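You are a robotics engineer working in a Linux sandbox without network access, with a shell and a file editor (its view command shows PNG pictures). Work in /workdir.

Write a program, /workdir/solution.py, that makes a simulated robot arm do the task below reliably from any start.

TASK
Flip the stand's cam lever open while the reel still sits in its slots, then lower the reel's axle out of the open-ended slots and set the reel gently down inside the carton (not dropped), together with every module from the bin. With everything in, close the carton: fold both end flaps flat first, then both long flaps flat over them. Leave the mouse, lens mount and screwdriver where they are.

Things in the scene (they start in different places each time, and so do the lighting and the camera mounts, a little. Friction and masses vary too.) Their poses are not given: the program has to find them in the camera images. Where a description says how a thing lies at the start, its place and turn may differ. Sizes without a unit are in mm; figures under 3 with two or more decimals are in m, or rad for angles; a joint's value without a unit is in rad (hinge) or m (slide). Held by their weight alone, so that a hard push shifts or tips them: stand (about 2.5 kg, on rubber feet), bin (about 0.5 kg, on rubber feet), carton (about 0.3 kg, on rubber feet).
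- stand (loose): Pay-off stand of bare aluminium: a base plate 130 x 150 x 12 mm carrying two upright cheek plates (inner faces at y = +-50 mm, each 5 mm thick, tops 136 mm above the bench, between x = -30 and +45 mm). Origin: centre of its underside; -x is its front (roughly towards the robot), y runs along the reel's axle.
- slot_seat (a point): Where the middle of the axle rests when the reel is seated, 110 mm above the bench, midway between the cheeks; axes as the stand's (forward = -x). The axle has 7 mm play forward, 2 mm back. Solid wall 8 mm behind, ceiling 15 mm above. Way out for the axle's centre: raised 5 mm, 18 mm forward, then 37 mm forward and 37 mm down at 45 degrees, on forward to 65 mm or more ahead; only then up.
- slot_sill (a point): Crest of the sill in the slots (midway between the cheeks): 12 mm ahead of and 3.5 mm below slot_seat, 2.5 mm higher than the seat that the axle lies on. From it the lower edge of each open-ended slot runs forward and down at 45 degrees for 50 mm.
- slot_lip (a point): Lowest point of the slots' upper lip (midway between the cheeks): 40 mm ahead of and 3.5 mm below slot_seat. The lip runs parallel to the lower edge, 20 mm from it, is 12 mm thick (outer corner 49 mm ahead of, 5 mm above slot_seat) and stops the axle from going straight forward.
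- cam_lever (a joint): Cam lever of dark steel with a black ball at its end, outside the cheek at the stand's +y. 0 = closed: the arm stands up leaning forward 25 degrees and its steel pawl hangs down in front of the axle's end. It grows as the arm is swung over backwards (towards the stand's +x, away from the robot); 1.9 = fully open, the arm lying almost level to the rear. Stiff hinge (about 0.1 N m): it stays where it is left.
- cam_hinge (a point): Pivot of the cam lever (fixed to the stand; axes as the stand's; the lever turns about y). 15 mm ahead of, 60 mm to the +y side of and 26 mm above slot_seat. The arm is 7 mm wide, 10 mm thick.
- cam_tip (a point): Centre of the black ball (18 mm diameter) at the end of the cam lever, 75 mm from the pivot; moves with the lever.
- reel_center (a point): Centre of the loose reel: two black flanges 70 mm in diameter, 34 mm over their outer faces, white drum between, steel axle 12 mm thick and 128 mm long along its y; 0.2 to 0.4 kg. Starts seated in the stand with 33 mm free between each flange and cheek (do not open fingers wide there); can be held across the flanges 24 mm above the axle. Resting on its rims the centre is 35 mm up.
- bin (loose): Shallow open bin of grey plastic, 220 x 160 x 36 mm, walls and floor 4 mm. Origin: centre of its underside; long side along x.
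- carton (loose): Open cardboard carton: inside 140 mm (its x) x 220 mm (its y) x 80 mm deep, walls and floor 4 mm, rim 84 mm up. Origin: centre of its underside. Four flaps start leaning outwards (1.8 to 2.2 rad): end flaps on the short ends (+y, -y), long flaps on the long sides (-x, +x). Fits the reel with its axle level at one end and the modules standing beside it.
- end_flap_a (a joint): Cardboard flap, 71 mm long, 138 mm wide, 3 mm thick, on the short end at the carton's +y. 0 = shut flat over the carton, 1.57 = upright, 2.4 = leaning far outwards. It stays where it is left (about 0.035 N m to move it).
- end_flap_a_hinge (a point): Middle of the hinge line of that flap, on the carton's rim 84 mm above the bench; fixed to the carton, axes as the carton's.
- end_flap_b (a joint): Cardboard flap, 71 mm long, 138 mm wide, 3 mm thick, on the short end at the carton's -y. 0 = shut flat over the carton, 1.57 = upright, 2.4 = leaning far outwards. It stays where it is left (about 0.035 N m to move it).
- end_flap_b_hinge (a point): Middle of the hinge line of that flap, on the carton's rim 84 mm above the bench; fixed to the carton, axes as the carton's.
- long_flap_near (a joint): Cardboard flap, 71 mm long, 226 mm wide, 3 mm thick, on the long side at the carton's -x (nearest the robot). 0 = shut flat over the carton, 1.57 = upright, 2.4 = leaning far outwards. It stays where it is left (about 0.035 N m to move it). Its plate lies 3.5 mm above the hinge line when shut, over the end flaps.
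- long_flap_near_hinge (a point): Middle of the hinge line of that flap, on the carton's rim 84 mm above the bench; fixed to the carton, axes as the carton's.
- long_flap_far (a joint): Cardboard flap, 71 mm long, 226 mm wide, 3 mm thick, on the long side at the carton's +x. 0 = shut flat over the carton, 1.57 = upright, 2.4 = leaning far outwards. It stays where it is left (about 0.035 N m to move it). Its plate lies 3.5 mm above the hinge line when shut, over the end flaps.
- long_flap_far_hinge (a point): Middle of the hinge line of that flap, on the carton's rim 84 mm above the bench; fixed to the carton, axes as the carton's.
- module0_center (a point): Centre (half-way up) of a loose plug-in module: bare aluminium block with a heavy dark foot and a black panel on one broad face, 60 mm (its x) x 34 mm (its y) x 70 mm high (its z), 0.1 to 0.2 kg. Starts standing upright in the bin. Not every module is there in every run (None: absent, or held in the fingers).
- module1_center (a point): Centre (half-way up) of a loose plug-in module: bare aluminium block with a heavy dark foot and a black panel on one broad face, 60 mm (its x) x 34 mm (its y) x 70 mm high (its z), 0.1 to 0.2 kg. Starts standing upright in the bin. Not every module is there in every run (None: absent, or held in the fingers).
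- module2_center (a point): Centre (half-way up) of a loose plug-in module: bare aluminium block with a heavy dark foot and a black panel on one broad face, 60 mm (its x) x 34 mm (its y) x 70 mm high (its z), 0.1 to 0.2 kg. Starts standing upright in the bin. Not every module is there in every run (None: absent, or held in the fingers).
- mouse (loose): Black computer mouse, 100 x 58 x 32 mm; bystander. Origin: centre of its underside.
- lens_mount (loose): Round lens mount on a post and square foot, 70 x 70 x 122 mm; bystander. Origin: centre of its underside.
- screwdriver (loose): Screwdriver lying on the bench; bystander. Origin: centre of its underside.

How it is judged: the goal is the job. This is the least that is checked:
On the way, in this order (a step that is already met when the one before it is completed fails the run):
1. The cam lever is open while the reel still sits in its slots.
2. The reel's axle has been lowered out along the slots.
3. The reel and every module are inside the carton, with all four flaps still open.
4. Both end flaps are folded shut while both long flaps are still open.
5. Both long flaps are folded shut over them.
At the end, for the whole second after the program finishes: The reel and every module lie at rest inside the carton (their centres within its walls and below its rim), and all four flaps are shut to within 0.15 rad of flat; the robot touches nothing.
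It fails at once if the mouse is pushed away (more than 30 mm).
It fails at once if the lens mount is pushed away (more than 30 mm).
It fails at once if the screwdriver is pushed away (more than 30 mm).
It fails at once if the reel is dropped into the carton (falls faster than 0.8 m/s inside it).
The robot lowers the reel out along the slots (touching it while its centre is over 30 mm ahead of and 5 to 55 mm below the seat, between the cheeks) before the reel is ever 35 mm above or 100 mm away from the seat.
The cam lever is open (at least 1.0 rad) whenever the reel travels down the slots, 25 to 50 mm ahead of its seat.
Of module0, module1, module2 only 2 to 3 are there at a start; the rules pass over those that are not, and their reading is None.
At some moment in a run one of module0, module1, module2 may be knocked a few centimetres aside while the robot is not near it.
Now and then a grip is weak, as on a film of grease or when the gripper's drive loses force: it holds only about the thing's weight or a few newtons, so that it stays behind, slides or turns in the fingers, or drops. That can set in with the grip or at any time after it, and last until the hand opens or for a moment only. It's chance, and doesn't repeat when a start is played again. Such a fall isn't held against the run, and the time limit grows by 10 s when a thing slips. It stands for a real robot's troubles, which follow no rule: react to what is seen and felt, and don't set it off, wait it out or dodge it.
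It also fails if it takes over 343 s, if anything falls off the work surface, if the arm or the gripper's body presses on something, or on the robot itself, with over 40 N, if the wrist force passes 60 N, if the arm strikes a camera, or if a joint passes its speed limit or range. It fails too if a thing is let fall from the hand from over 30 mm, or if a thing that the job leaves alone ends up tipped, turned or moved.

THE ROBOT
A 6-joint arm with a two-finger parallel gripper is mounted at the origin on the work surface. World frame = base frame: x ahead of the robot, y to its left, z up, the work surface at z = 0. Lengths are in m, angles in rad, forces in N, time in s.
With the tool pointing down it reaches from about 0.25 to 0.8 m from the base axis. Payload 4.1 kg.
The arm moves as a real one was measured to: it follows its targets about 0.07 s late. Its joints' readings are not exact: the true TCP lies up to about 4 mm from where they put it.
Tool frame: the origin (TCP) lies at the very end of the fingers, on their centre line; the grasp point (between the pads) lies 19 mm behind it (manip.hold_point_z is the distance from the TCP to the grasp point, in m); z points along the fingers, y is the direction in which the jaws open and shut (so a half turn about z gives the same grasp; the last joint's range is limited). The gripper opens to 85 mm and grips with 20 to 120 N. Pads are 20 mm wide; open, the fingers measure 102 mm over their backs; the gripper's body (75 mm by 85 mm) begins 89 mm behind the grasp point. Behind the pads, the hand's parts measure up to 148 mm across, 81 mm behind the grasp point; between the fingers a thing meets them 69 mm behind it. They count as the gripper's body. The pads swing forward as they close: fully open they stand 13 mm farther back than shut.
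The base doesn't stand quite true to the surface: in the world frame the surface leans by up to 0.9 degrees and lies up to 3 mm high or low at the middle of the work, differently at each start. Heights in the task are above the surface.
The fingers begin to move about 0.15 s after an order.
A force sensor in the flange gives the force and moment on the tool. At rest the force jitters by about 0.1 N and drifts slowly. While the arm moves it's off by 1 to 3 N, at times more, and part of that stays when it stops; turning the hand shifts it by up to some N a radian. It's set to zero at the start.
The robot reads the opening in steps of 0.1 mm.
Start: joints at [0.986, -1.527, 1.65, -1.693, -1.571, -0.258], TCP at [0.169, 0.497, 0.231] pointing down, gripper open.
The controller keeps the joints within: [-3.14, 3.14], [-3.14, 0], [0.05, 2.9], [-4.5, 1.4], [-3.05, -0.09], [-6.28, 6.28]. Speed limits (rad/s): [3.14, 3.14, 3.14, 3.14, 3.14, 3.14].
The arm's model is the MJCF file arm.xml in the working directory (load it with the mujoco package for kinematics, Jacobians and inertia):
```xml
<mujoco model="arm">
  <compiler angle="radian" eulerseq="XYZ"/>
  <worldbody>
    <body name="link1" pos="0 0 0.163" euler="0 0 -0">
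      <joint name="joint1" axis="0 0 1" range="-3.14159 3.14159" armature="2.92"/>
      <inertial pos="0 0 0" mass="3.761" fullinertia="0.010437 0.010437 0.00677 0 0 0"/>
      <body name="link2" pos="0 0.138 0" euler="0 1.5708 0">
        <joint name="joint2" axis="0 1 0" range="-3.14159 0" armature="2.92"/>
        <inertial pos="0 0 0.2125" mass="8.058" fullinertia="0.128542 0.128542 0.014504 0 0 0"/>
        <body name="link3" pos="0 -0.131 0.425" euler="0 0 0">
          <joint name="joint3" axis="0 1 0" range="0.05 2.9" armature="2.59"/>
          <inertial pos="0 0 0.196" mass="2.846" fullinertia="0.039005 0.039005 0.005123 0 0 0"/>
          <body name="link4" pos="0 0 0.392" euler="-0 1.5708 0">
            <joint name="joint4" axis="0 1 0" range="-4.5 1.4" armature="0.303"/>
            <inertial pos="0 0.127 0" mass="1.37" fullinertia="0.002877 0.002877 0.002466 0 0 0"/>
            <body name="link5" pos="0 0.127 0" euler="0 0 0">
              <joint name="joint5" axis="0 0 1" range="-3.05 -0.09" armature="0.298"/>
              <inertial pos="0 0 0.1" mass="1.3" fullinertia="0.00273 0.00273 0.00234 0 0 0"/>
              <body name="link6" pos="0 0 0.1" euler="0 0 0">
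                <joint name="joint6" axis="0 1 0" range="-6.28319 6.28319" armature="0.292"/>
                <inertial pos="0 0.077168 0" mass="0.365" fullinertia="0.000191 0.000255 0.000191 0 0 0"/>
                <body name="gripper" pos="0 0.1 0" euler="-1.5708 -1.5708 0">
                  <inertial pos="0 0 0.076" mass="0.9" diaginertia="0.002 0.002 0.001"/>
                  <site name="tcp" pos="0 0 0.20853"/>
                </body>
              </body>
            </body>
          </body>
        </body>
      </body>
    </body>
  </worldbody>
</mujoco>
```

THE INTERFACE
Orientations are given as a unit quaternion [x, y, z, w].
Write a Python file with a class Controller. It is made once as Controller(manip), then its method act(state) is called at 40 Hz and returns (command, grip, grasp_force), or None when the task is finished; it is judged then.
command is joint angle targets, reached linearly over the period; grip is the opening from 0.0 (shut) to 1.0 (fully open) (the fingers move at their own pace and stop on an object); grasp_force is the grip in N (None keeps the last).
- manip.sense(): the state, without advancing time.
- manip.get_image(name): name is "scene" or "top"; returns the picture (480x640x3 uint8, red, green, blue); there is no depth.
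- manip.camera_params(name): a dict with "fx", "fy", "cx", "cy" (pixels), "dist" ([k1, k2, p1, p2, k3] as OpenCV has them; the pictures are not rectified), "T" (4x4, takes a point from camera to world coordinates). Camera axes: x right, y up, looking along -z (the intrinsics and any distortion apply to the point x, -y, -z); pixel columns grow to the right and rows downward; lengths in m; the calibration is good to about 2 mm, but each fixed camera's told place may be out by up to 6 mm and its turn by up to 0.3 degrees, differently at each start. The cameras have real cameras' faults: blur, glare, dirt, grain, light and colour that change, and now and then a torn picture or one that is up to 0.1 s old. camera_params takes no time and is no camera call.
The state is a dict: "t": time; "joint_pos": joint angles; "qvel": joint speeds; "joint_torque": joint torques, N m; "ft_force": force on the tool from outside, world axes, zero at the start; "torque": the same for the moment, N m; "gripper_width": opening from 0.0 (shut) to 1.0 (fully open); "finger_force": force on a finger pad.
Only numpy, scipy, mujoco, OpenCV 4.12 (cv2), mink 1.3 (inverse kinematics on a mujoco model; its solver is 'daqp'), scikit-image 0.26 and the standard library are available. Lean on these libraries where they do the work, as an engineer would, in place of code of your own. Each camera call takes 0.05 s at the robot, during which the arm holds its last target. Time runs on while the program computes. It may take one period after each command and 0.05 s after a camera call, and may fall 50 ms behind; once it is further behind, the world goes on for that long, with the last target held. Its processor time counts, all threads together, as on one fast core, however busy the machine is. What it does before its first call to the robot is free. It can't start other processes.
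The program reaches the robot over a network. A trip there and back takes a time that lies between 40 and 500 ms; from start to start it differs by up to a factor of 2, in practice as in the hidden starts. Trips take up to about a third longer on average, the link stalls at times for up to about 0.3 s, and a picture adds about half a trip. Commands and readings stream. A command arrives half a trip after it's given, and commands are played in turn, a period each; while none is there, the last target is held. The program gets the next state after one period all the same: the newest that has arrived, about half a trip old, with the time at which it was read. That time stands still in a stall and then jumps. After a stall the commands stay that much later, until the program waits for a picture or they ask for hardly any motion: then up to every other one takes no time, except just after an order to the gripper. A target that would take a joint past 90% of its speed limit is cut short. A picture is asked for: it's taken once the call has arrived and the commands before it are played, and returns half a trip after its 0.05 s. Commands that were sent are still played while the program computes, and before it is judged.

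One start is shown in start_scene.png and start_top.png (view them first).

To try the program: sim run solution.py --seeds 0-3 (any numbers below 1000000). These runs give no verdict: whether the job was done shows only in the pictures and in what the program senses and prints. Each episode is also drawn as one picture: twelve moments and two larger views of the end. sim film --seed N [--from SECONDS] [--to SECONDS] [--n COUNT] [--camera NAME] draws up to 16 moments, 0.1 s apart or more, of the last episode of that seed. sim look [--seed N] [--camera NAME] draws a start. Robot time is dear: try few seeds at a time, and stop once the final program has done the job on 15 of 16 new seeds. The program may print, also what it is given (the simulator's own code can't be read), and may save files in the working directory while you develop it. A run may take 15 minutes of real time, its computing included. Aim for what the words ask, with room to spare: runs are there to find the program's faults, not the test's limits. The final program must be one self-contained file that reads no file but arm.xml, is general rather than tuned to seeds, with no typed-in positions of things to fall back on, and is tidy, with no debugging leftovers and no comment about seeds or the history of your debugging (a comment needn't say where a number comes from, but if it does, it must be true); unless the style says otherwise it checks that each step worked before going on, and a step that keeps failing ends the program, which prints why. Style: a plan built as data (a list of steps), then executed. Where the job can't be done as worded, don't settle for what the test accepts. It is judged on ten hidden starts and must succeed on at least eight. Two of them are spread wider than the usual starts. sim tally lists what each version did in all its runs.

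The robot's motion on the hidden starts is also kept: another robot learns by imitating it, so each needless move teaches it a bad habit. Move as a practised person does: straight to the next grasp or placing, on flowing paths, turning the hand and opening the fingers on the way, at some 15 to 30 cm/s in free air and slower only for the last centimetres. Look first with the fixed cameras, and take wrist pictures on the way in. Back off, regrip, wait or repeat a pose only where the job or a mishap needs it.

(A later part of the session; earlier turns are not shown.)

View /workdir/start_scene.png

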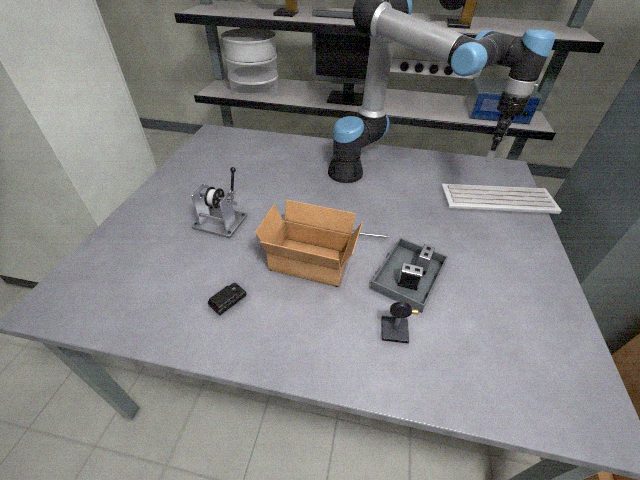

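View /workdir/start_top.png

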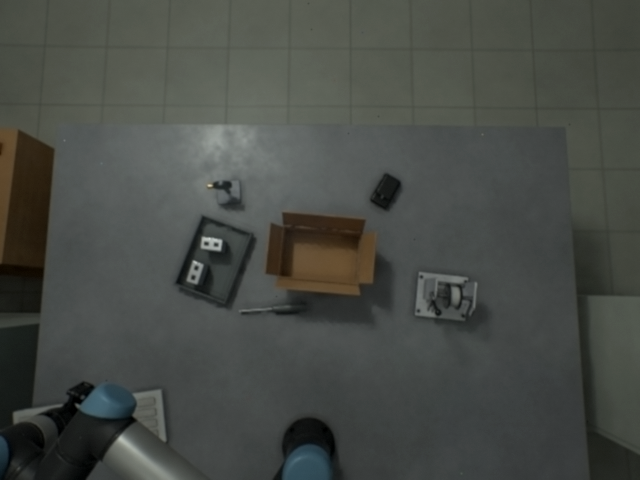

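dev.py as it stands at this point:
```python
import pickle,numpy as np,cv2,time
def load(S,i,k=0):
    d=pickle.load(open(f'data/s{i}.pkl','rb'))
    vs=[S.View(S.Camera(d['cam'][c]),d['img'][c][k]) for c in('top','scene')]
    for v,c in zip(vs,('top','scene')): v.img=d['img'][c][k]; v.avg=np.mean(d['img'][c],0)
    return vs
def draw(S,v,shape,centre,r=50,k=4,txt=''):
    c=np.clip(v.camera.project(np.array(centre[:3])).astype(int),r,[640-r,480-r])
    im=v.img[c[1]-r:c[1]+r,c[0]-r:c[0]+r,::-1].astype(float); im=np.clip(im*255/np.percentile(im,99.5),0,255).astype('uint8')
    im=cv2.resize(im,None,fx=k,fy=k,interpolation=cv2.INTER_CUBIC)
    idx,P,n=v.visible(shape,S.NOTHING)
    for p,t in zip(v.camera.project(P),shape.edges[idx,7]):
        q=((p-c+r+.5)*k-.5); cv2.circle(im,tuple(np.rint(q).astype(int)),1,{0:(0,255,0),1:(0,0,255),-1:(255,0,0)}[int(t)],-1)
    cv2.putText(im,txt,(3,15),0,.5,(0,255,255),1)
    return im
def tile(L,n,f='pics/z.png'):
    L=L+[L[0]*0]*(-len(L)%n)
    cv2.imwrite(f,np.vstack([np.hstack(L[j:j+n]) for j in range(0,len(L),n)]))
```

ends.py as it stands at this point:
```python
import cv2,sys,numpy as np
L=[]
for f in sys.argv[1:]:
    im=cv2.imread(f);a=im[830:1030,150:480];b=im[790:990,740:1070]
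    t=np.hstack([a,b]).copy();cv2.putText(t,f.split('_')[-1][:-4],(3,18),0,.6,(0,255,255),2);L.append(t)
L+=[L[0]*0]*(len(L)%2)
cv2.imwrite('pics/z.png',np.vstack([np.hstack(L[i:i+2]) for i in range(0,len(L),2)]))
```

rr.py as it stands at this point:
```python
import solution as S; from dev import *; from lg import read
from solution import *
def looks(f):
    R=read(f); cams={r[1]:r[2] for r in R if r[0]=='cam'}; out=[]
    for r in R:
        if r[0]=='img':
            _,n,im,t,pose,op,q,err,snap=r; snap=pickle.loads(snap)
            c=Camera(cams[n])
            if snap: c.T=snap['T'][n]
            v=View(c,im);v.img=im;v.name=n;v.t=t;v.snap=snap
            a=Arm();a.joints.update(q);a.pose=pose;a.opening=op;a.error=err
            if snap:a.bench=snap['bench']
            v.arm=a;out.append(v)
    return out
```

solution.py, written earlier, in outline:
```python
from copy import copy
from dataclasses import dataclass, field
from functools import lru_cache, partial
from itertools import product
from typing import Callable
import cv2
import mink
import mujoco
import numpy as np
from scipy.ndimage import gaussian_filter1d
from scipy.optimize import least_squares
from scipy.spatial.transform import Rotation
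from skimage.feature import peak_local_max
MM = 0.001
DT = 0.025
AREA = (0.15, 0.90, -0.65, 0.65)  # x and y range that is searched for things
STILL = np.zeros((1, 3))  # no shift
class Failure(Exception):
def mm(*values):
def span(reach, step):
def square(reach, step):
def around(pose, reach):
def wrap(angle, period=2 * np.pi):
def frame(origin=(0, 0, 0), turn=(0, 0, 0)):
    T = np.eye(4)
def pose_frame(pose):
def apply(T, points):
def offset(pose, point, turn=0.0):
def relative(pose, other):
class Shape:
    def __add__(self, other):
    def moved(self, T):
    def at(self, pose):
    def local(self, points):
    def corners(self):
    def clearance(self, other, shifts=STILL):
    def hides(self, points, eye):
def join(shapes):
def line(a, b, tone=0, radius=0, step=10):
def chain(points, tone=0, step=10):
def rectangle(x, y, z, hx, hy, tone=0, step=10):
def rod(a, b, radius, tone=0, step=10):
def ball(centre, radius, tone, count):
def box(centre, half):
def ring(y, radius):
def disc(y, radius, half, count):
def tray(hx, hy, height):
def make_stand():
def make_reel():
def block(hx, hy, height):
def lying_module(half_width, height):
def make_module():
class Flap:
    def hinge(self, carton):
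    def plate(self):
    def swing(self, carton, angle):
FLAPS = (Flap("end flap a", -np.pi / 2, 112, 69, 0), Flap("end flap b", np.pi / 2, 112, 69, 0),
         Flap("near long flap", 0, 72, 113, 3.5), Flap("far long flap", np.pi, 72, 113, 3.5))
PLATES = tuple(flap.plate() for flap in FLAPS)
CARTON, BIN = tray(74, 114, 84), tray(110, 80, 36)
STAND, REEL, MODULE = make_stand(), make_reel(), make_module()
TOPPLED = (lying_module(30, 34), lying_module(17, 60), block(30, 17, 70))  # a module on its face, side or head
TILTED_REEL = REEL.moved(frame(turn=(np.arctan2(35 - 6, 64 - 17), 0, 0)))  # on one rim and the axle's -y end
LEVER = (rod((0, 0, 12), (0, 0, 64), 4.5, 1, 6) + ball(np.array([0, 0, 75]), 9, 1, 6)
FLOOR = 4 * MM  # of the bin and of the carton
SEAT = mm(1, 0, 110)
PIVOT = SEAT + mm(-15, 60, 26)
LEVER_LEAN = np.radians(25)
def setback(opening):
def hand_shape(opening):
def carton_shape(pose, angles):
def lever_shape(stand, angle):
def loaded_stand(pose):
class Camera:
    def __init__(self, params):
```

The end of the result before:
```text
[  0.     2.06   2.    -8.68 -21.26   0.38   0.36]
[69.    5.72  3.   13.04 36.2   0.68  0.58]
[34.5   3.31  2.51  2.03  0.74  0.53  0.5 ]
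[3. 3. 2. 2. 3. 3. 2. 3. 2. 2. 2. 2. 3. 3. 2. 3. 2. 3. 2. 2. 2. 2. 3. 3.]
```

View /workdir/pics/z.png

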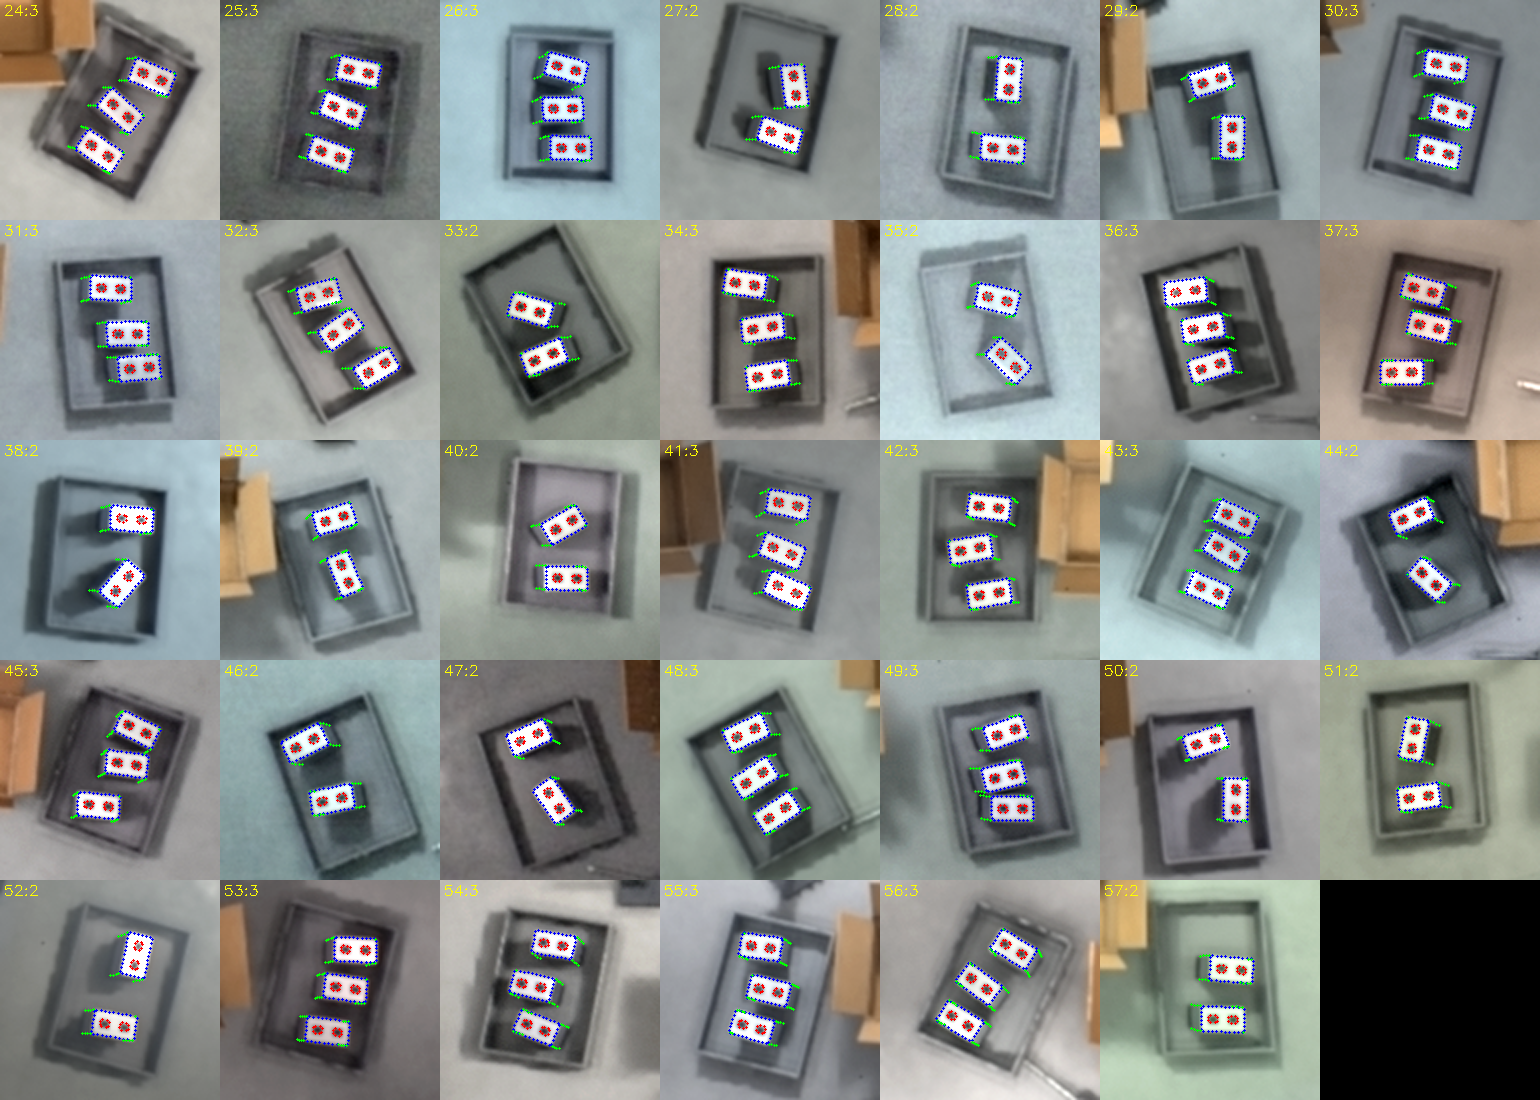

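```bash
cd /workdir && export OMP_NUM_THREADS=1 OPENBLAS_NUM_THREADS=1 && cat > t36.py <<'E'
import solution as S; from dev import *; from solution import *
import sys
np.set_printoptions(precision=2,suppress=True,linewidth=200)
rng=np.random.default_rng(int(sys.argv[1]))
for i in range(58):
    a=World(load(S,i));vs=[]
    for v in load(S,i):
        c=v.camera;c.T=c.told=c.told@frame(rng.uniform(-.003,.003,3),rng.uniform(-.002,.002,3))
        im=cv2.GaussianBlur(v.img.astype('float32'),(0,0),rng.uniform(.2,.8))+rng.normal(0,3,v.img.shape)
        vs.append(View(c,np.uint8(np.clip(im,0,255))))
    try:w=World(vs)
    except Failure as e: print(i,e);continue
    cs=carton_shape(w.carton,w.flaps)
    e=min(evidence([v],cs)[0] for v in vs),min(evidence([v],loaded_stand(w.stand),cs)[0] for v in vs)
    if len(a.modules)!=len(w.modules) or min(e)<.3 or abs(w.flaps-a.flaps).max()>.1: print(i,len(a.modules),len(w.modules),e,w.flaps-a.flaps,(w.stand-a.stand)*1e3)
print('ok')
E
python t36.py 0
```

```text
2 2 2 (np.float64(0.5540230696299767), np.float64(0.4132384506989093)) [-0.01 -0.    0.06 -0.11] [2.2  2.26 0.   0.89]
ok
```

```bash
cd /workdir && md5sum solution.py && sim run solution.py --seeds 108-115 | tee b1.txt | grep -v drawn; python ends.py $(grep -o '/workdir/pics/.*png' b1.txt)
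```

View /workdir/pics/z.png

```text
b09aafd83568f8454c6bf13958f8f06c  solution.py
seed 108: ran (57.4 s, 1.93 s of it while the program computed)
  peaks (forces smoothed over 0.04 s; joint_speed as a share of its limit): {'wrist_N': 17.42, 'joint_speed': 0.35}
  printed:
    Done: the carton is packed and shut.
seed 109: ran (49.59 s, 1.84 s of it while the program computed)
  peaks (forces smoothed over 0.04 s; joint_speed as a share of its limit): {'wrist_N': 22.57, 'joint_speed': 0.38}
  printed:
    Done: the carton is packed and shut.
seed 110: ran (52.23 s, 2.39 s of it while the program computed)
  peaks (forces smoothed over 0.04 s; joint_speed as a share of its limit): {'wrist_N': 22.0, 'joint_speed': 0.42}
  printed:
    Done: the carton is packed and shut.
seed 111: ran (60.54 s, 2.33 s of it while the program computed)
  peaks (forces smoothed over 0.04 s; joint_speed as a share of its limit): {'wrist_N': 27.34, 'joint_speed': 0.36}
  printed:
    Done: the carton is packed and shut.
seed 112: ran (60.52 s, 2.0 s of it while the program computed)
  peaks (forces smoothed over 0.04 s; joint_speed as a share of its limit): {'wrist_N': 20.75, 'joint_speed': 0.31}
  printed:
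    Done: the carton is packed and shut.
seed 113: ran (60.73 s, 1.91 s of it while the program computed)
  peaks (forces smoothed over 0.04 s; joint_speed as a share of its limit): {'wrist_N': 17.58, 'joint_speed': 0.31}
  printed:
    Done: the carton is packed and shut.
seed 114: ran (65.13 s, 6.54 s of it while the program computed)
  peaks (forces smoothed over 0.04 s; joint_speed as a share of its limit): {'wrist_N': 18.19, 'joint_speed': 0.27}
  printed:
    22.1 s, pack the modules: no firm grip (52 mm, 0 N)
    28.3 s, pack the modules: no firm grip (53 mm, 0 N)
    34.2 s, pack the modules: no firm grip (53 mm, 0 N)
    40.5 s, pack the modules: no firm grip (52 mm, 0 N)
    46.4 s, pack the modules: no firm grip (51 mm, 0 N)
    52.4 s, pack the modules: no firm grip (53 mm, 0 N)
    58.0 s, pack the modules: no firm grip (53 mm, 0 N)
    63.7 s, pack the modules: no firm grip (53 mm, 0 N)
    Stopped: could not pack the modules: no firm grip (53 mm, 0 N).
seed 115: ran (48.43 s, 1.85 s of it while the program computed)
  peaks (forces smoothed over 0.04 s; joint_speed as a share of its limit): {'wrist_N': 22.46, 'joint_speed': 0.34}
  printed:
    Done: the carton is packed and shut.
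8 run
```

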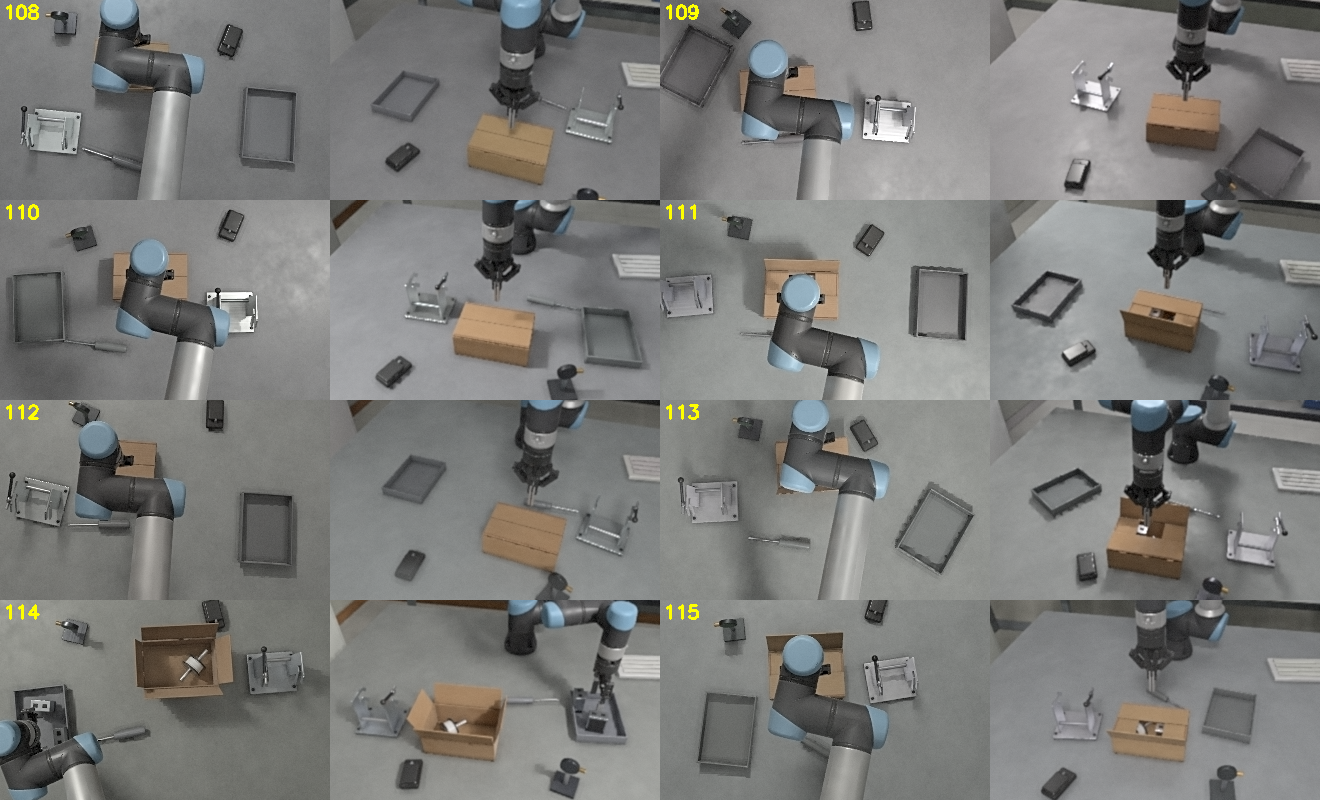

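```bash
cd /workdir && python ends.py pics/film_75_10[0-7].png; sim film --seed 115 --from 30 --to 48 --n 16; sim run devrun.py --seeds 111,113,114,115 | grep -v drawn
```

View /workdir/pics/z.png

```text
picture: /workdir/pics/part_4_115.png
seed 111: ran (59.56 s, 1.19 s of it while the program computed)
  peaks (forces smoothed over 0.04 s; joint_speed as a share of its limit): {'wrist_N': 22.43, 'joint_speed': 0.36}
  printed:
    runs/4659322142
      5.4 miss [-2.3  1. ] err [-4.5 -1.9 -1.7]
      17.3 miss [ 0.6 -0.9] err [-4.6 -1.5 -2.5]
      27.2 miss [-0.4 -0.6] err [-4.2 -1.6 -2.8]
      37.9 miss [0.3 0.4] err [-4.6 -1.6 -2.6]
      50.4 miss [-2.6] err [-6.  -2.9 -5.2]
      54.0 miss [0.6] err [-6.  -2.8 -4.6]
      54.4 miss [2.7] err [-5.9 -2.8 -3. ]
      57.3 miss [-1.7] err [-5.9 -2.8 -4.5]
    Done: the carton is packed and shut.
seed 113: ran (60.64 s, 1.23 s of it while the program computed)
  peaks (forces smoothed over 0.04 s; joint_speed as a share of its limit): {'wrist_N': 18.92, 'joint_speed': 0.24}
  printed:
    runs/4660478986
      5.4 miss [1.4 0.5] err [-3.6  1.3 -1.8]
      17.6 miss [ 1.4 -1.6] err [-3.9  2.3 -3.4]
      27.1 miss [-0.5 -0.2] err [-3.6  2.  -3.4]
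      37.5 miss [ 0.3 -0.1] err [-3.7  2.1 -3.6]
      50.6 miss [-0.5] err [-4.   1.9 -4. ]
      54.5 miss [-0.1] err [-4.   1.9 -4.2]
      57.9 miss [-0.1] err [-4.   1.9 -4.2]
      58.3 miss [-0.4] err [-4.   1.9 -4.5]
    Done: the carton is packed and shut.
seed 114: ran (56.13 s, 2.83 s of it while the program computed)
  peaks (forces smoothed over 0.04 s; joint_speed as a share of its limit): {'wrist_N': 19.14, 'joint_speed': 0.32}
  printed:
    runs/4659250017
      8.0 miss [-1.4  3.4] err [-4.6 -1.7  0.4]
      20.0 miss [0.5 4.5] err [-6.2 -1.1  3.7]
    20.0 s, pack the modules: a module is no longer where it was
      24.4 miss [0.1 1. ] err [-6.6 -1.   4.2]
      33.4 miss [0.6 0.6] err [-6.7 -0.5  4.7]
      43.8 miss [-6.9] err [-11.2   0.4  -2.1]
      47.2 miss [-0.7] err [-11.3   0.4  -2.7]
      50.7 miss [0.4] err [-11.3   0.4  -2.4]
      53.9 miss [-0.4] err [-11.3   0.4  -2.7]
    Done: the carton is packed and shut.
seed 115: ran (50.53 s, 1.48 s of it while the program computed)
  peaks (forces smoothed over 0.04 s; joint_speed as a share of its limit): {'wrist_N': 22.56, 'joint_speed': 0.34}
  printed:
    runs/4660250215
      7.1 miss [-3.2  2.2] err [-3.5 -2.9 -0.3]
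      17.9 miss [-0.6 -0.8] err [-3.4 -3.4 -1. ]
      26.4 miss [ 0.3 -0.5] err [-3.1 -3.2 -1.2]
      38.0 miss [-1.2] err [-3.9 -3.1 -2.4]
      41.5 miss [-0.] err [-3.9 -3.1 -2.4]
      44.9 miss [-0.1] err [-3.9 -3.1 -2.6]
      48.3 miss [0.2] err [-3.9 -3.1 -2.4]
    Done: the carton is packed and shut.
4 run
```

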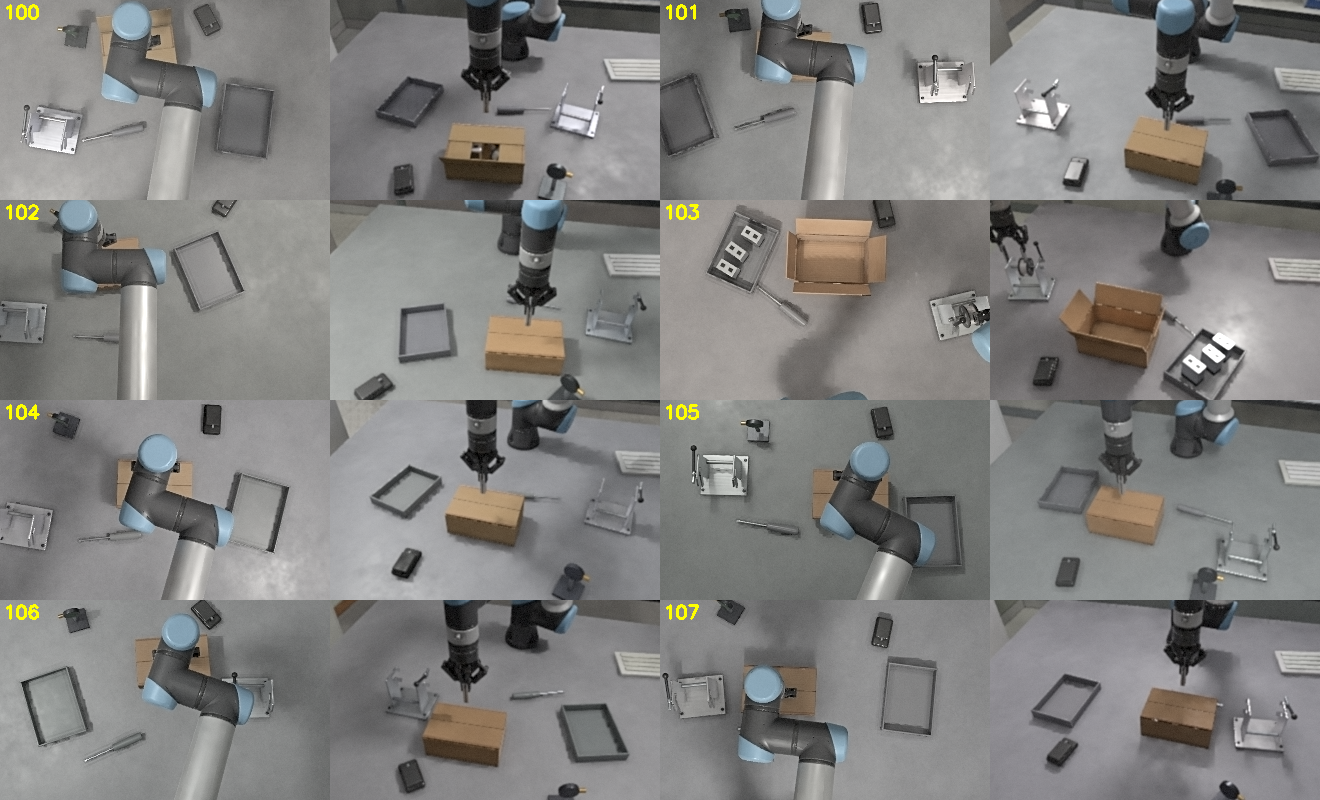

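```bash
cd /workdir && export OMP_NUM_THREADS=1 OPENBLAS_NUM_THREADS=1; grep 114 b1.txt | tail -1; cp $(grep -o '/workdir/pics/.*114.png' b1.txt) pics/y.png; cat > t37.py <<'E'
from rr import *
import sys
np.set_printoptions(precision=1,suppress=True,linewidth=250);u=[1e3,1e3,1e3,57.3]
A=looks(sys.argv[1]);s=A[2].snap
for a,n in zip(A[:2],('top','scene')): a.camera.T=s['T'][n];print(n,np.linalg.inv(a.camera.told)@s['bench']@a.camera.T*1e3)
print(s['bench']*1e3)
L=[]
for k,v in enumerate(A[:9]):
    sn=(A[k+1].snap if k+1<len(A) and v.name=='scene' else v.snap) or s
    print(v.name,v.t,[p*u for p,_ in sn['mods']])
    sh=join(MODULE.at(p) for p,_ in sn['mods'])
    if v.snap: sh+=hand_at(v.arm.pose,v.arm.opening)
    L.append(draw(S,v,sh,np.mean([p for p,_ in s['mods']],0)+[0,0,.07,0],r=50,k=5,txt=f'{v.name}{v.t}'))
tile(L,3)
E
python t37.py 4659250017
```

View /workdir/pics/z.png

View /workdir/pics/y.png

```text
seed 114 drawn, picture: /workdir/pics/film_117_114.png
top [[1000.     0.6    2.5   -3.4]
 [  -0.6 1000.    -0.7    1.1]
 [  -2.5    0.7 1000.     1.2]
 [   0.     0.     0.  1000. ]]
scene [[1000.    -0.6    2.1   -3.1]
 [   0.6 1000.    -0.4    0.9]
 [  -2.1    0.4 1000.    -1.4]
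 [   0.     0.     0.  1000. ]]
[[1000.    -0.     0.3    0. ]
 [  -0.  1000.     5.6    0. ]
 [  -0.3   -5.6 1000.    -0.4]
 [   0.     0.     0.  1000. ]]
top 0.0 [array([457.8, 323.4,   4. ,  86.3]), array([375.4, 320.2,   4. ,  12.3])]
scene 0.0 [array([457.8, 323.4,   4. ,  86.3]), array([375.4, 320.2,   4. ,  12.3])]
top 7.9833 [array([457.8, 323.4,   4. ,  86.3]), array([375.4, 320.2,   4. ,  12.3])]
scene 7.9833 [array([457.8, 323.4,   4. ,  86.3]), array([375.5, 319.6,   4. ,  11.6])]
scene 19.9917 [array([457.8, 323.4,   4. ,  86.3]), array([375.5, 319.6,   4. ,  11.6])]
top 21.575 [array([457.8, 323.4,   4. ,  86.3]), array([375.5, 319.6,   4. ,  11.6])]
scene 21.575 [array([457.8, 323.4,   4. ,  86.3]), array([363.1, 261.6,   4. ,   7.2])]
scene 24.3583 [array([457.8, 323.4,   4. ,  86.3]), array([587. , -55.3,   4. ,  93.7])]
scene 33.35 [array([457.8, 323.4,   4. ,  86.3]), array([587. , -55.3,   4. ,  93.7])]
```

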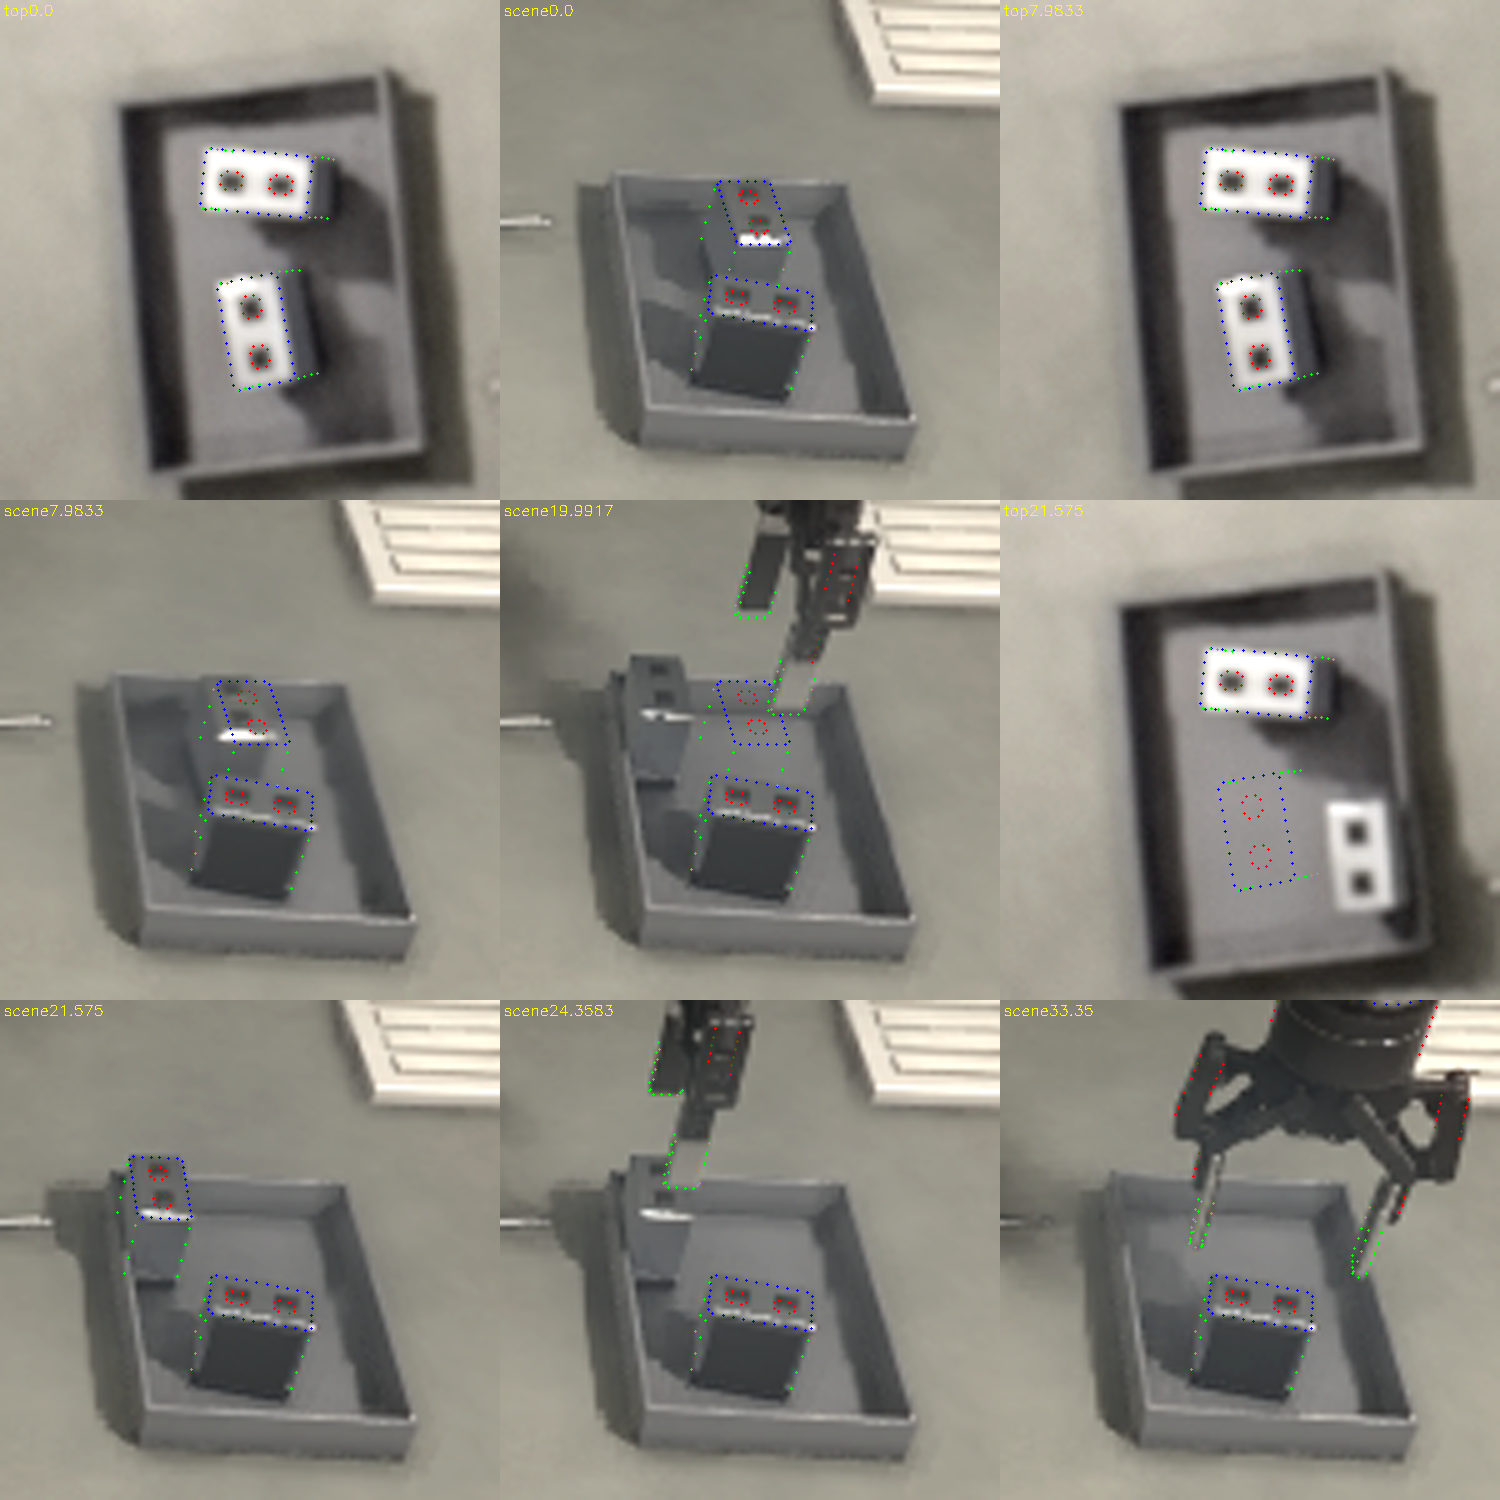

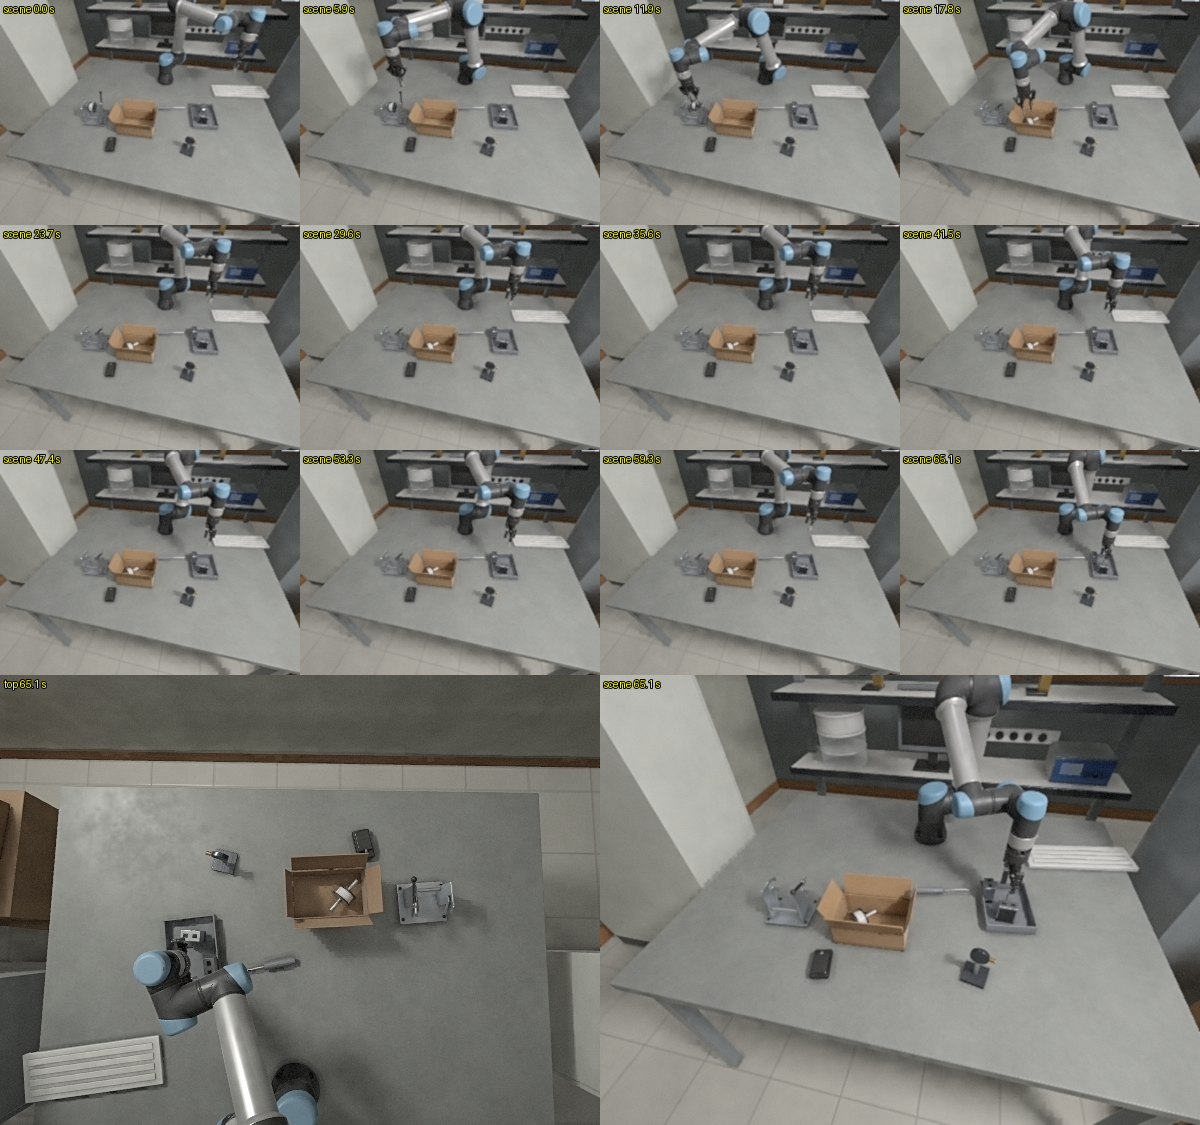

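```bash
cd /workdir && export OMP_NUM_THREADS=1 OPENBLAS_NUM_THREADS=1; cat > t38.py <<'E'
from rr import *
import glob,os
np.set_printoptions(precision=2,suppress=True,linewidth=250)
ch=np.arange(.5,2.42,.06)
def sc(V,s,cover):
    rest=cover+CARTON.at(s['carton'])+STAND.at(s['stand']);o=[]
    for f,p in zip(FLAPS,PLATES):
        e=[evidence(V,p.moved(f.swing(s['carton'],a)),rest,square(.004,.002)).max() for a in ch];o.append((max(e),ch[np.argmax(e)]))
    return np.array(o).T
for f in sorted(glob.glob('runs/*.pkl'),key=os.path.getmtime):
    try:A=looks(f[5:-4])
    except Exception: continue
    V=[v for v in A if v.name=='scene' and v.snap]
    if not V: continue
    shut=[v for v in V if v.snap['flaps'].max()<.2]
    for v in shut[:1]: print(f,'SHUT',*sc([v],v.snap,v.arm.shape()))
    print(f,'    open',*sc(V[:1],V[0].snap,V[0].arm.shape()),V[0].snap['flaps'])
E
python t38.py 2>&1 | sort -k2,2 | cut -c1-130
```

```text
runs/1139524703.pkl     open [0.61 0.64 0.67 0.61] [2.06 1.94 1.76 2.18] [2.07 1.9  1.85 2.15]
runs/1139585660.pkl     open [0.62 0.52 0.64 0.58] [2.06 1.82 2.12 2.  ] [2.09 1.81 2.27 2.  ]
runs/1286740248.pkl     open [0.59 0.64 0.73 0.67] [2.06 2.06 1.88 1.94] [2.1  2.12 1.9  1.89]
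runs/1287125116.pkl     open [0.58 0.58 0.73 0.71] [2.18 2.06 1.94 1.88] [2.16 2.13 1.88 1.93]
runs/1403120577.pkl     open [0.6  0.53 0.73 0.66] [2.   2.   1.88 2.06] [1.96 2.08 1.93 2.1 ]
runs/1436418411.pkl     open [0.6  0.6  0.71 0.63] [2.   2.12 1.88 2.18] [2.08 2.14 2.03 2.22]
runs/155581937.pkl     open [0.49 0.58 0.67 0.66] [2.18 2.12 1.76 1.94] [2.18 2.18 1.81 1.95]
runs/155581953.pkl     open [0.57 0.6  0.72 0.71] [2.18 2.06 1.88 1.94] [2.16 2.13 1.88 1.93]
runs/155592160.pkl     open [0.6  0.62 0.65 0.7 ] [2.06 1.94 1.94 1.94] [2.07 1.96 2.06 1.92]
runs/155617544.pkl     open [0.64 0.57 0.7  0.64] [2.12 1.88 2.06 1.82] [2.15 1.93 2.03 1.87]
runs/2000432093.pkl     open [0.61 0.64 0.67 0.61] [2.06 1.94 1.76 2.18] [2.07 1.9  1.85 2.15]
runs/2090861618.pkl     open [0.6  0.6  0.71 0.63] [2.06 2.12 1.88 2.18] [2.08 2.14 2.03 2.22]
runs/2176256909.pkl     open [0.6  0.53 0.74 0.66] [2.   2.   1.88 2.06] [1.96 2.08 1.93 2.1 ]
runs/230388660.pkl     open [0.59 0.57 0.73 0.64] [2.   2.   1.88 2.06] [1.96 2.08 1.93 2.1 ]
runs/236554019.pkl     open [0.59 0.56 0.72 0.68] [1.64 2.   1.82 1.82] [2.2  2.07 1.93 1.85]
runs/250486627.pkl     open [0.57 0.61 0.65 0.61] [2.12 2.06 2.   2.  ] [2.11 2.02 2.15 2.02]
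runs/2580647723.pkl     open [0.62 0.64 0.68 0.61] [2.06 1.94 1.76 2.18] [2.07 1.91 1.85 2.14]
runs/2580779460.pkl     open [0.6  0.6  0.71 0.63] [2.06 2.12 1.88 2.18] [2.08 2.14 2.04 2.22]
runs/271329393.pkl     open [0.6  0.61 0.69 0.63] [2.06 2.12 1.94 2.18] [2.08 2.14 2.03 2.22]
runs/2793060190.pkl     open [0.62 0.64 0.68 0.61] [2.06 1.94 1.76 2.18] [2.07 1.91 1.85 2.14]
runs/2793061323.pkl     open [0.57 0.64 0.69 0.64] [2.12 2.18 1.94 2.06] [2.09 2.22 2.05 2.06]
runs/2793584958.pkl     open [0.44 0.51 0.63 0.43] [2.18 1.88 2.06 1.82] [2.17 1.94 2.07 1.83]
runs/3347435159.pkl     open [0.44 0.57 0.66 0.65] [1.7  2.12 2.   2.06] [1.82 2.21 2.15 2.05]
runs/3347495812.pkl     open [0.51 0.6  0.66 0.58] [2.12 1.94 1.88 1.94] [2.15 1.97 1.85 1.95]
runs/4659250017.pkl     open [0.59 0.6  0.65 0.65] [1.82 1.94 1.94 2.  ] [1.86 2.02 1.99 1.99]
runs/4659322142.pkl     open [0.61 0.67 0.75 0.68] [1.7  2.   2.   1.88] [1.87 2.01 2.01 1.92]
runs/4660250215.pkl     open [0.57 0.53 0.68 0.57] [2.06 1.94 1.88 2.06] [2.12 1.98 1.95 2.11]
runs/4660478986.pkl     open [0.57 0.61 0.7  0.67] [2.06 2.   1.82 1.94] [2.06 2.04 1.86 1.96]
runs/833032284.pkl     open [0.59 0.58 0.66 0.61] [2.12 2.   2.06 2.  ] [2.11 2.02 2.15 2.02]
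runs/833347166.pkl     open [0.57 0.58 0.66 0.61] [2.06 2.06 2.   2.18] [2.09 2.06 2.17 2.21]
runs/834116270.pkl     open [0.6  0.63 0.74 0.68] [1.64 2.06 1.82 1.82] [2.2  2.07 1.93 1.85]
runs/834346048.pkl     open [0.51 0.57 0.69 0.66] [2.12 2.12 1.76 1.94] [2.18 2.18 1.81 1.95]
runs/9142061549.pkl     open [0.57 0.6  0.65 0.6 ] [2.   2.06 2.36 1.82] [1.95 2.13 2.18 1.85]
runs/9290700369.pkl     open [0.57 0.6  0.65 0.6 ] [2.   2.06 2.36 1.82] [1.95 2.13 2.18 1.84]
runs/952129148.pkl     open [0.61 0.64 0.67 0.61] [2.06 1.94 1.76 2.18] [2.07 1.9  1.85 2.15]
runs/959695729.pkl     open [0.62 0.52 0.64 0.58] [2.06 1.82 2.12 2.  ] [2.09 1.81 2.27 2.  ]
runs/963567397.pkl     open [0.61 0.54 0.71 0.7 ] [1.94 1.88 2.   2.06] [1.92 1.91 1.95 2.06]
runs/9734773049.pkl     open [0.6  0.62 0.65 0.7 ] [2.06 1.94 1.94 1.94] [2.07 1.96 2.06 1.92]
runs/9734842241.pkl     open [0.61 0.61 0.72 0.67] [2.12 2.   1.94 2.12] [2.18 2.03 1.98 2.16]
runs/9734896749.pkl     open [0.64 0.58 0.7  0.65] [2.12 1.88 2.06 1.88] [2.15 1.93 2.03 1.87]
runs/9734906399.pkl     open [0.59 0.6  0.74 0.56] [1.94 1.88 1.82 2.18] [1.98 1.89 1.88 2.23]
runs/980921040.pkl     open [0.59 0.64 0.74 0.67] [2.06 2.06 1.88 1.94] [2.1  2.12 1.9  1.89]
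runs/9810163106.pkl     open [0.6  0.61 0.71 0.63] [2.12 1.94 1.88 1.88] [2.11 2.03 1.98 1.93]
runs/9834443685.pkl     open [0.5  0.58 0.68 0.67] [2.18 2.12 1.76 1.94] [2.18 2.17 1.81 1.95]
runs/9860746731.pkl     open [0.57 0.61 0.68 0.58] [2.06 2.06 1.82 2.06] [2.07 2.11 1.87 2.04]
runs/9893116413.pkl     open [0.58 0.57 0.74 0.67] [2.12 1.82 1.94 1.94] [2.14 1.91 1.96 1.96]
runs/155581937.pkl SHUT [0.33 0.44 0.61 0.52] [1.7  1.16 0.8  2.12]
runs/155581953.pkl SHUT [0.34 0.42 0.58 0.58] [1.7  1.16 0.8  2.06]
runs/155592160.pkl SHUT [0.37 0.42 0.59 0.53] [1.7  1.16 0.74 2.18]
runs/155617544.pkl SHUT [0.31 0.4  0.6  0.59] [1.58 1.22 0.8  2.12]
runs/230388660.pkl SHUT [0.31 0.41 0.54 0.6 ] [1.7  1.22 0.8  2.12]
runs/236554019.pkl SHUT [0.44 0.52 0.52 0.57] [1.64 1.22 0.86 2.06]
runs/271329393.pkl SHUT [0.39 0.39 0.53 0.47] [1.46 1.4  0.74 2.12]
runs/9290700369.pkl SHUT [0.44 0.42 0.54 0.38] [1.64 1.4  0.74 2.12]
runs/9734896749.pkl SHUT [0.34 0.39 0.62 0.6 ] [1.64 1.22 0.8  2.12]
```

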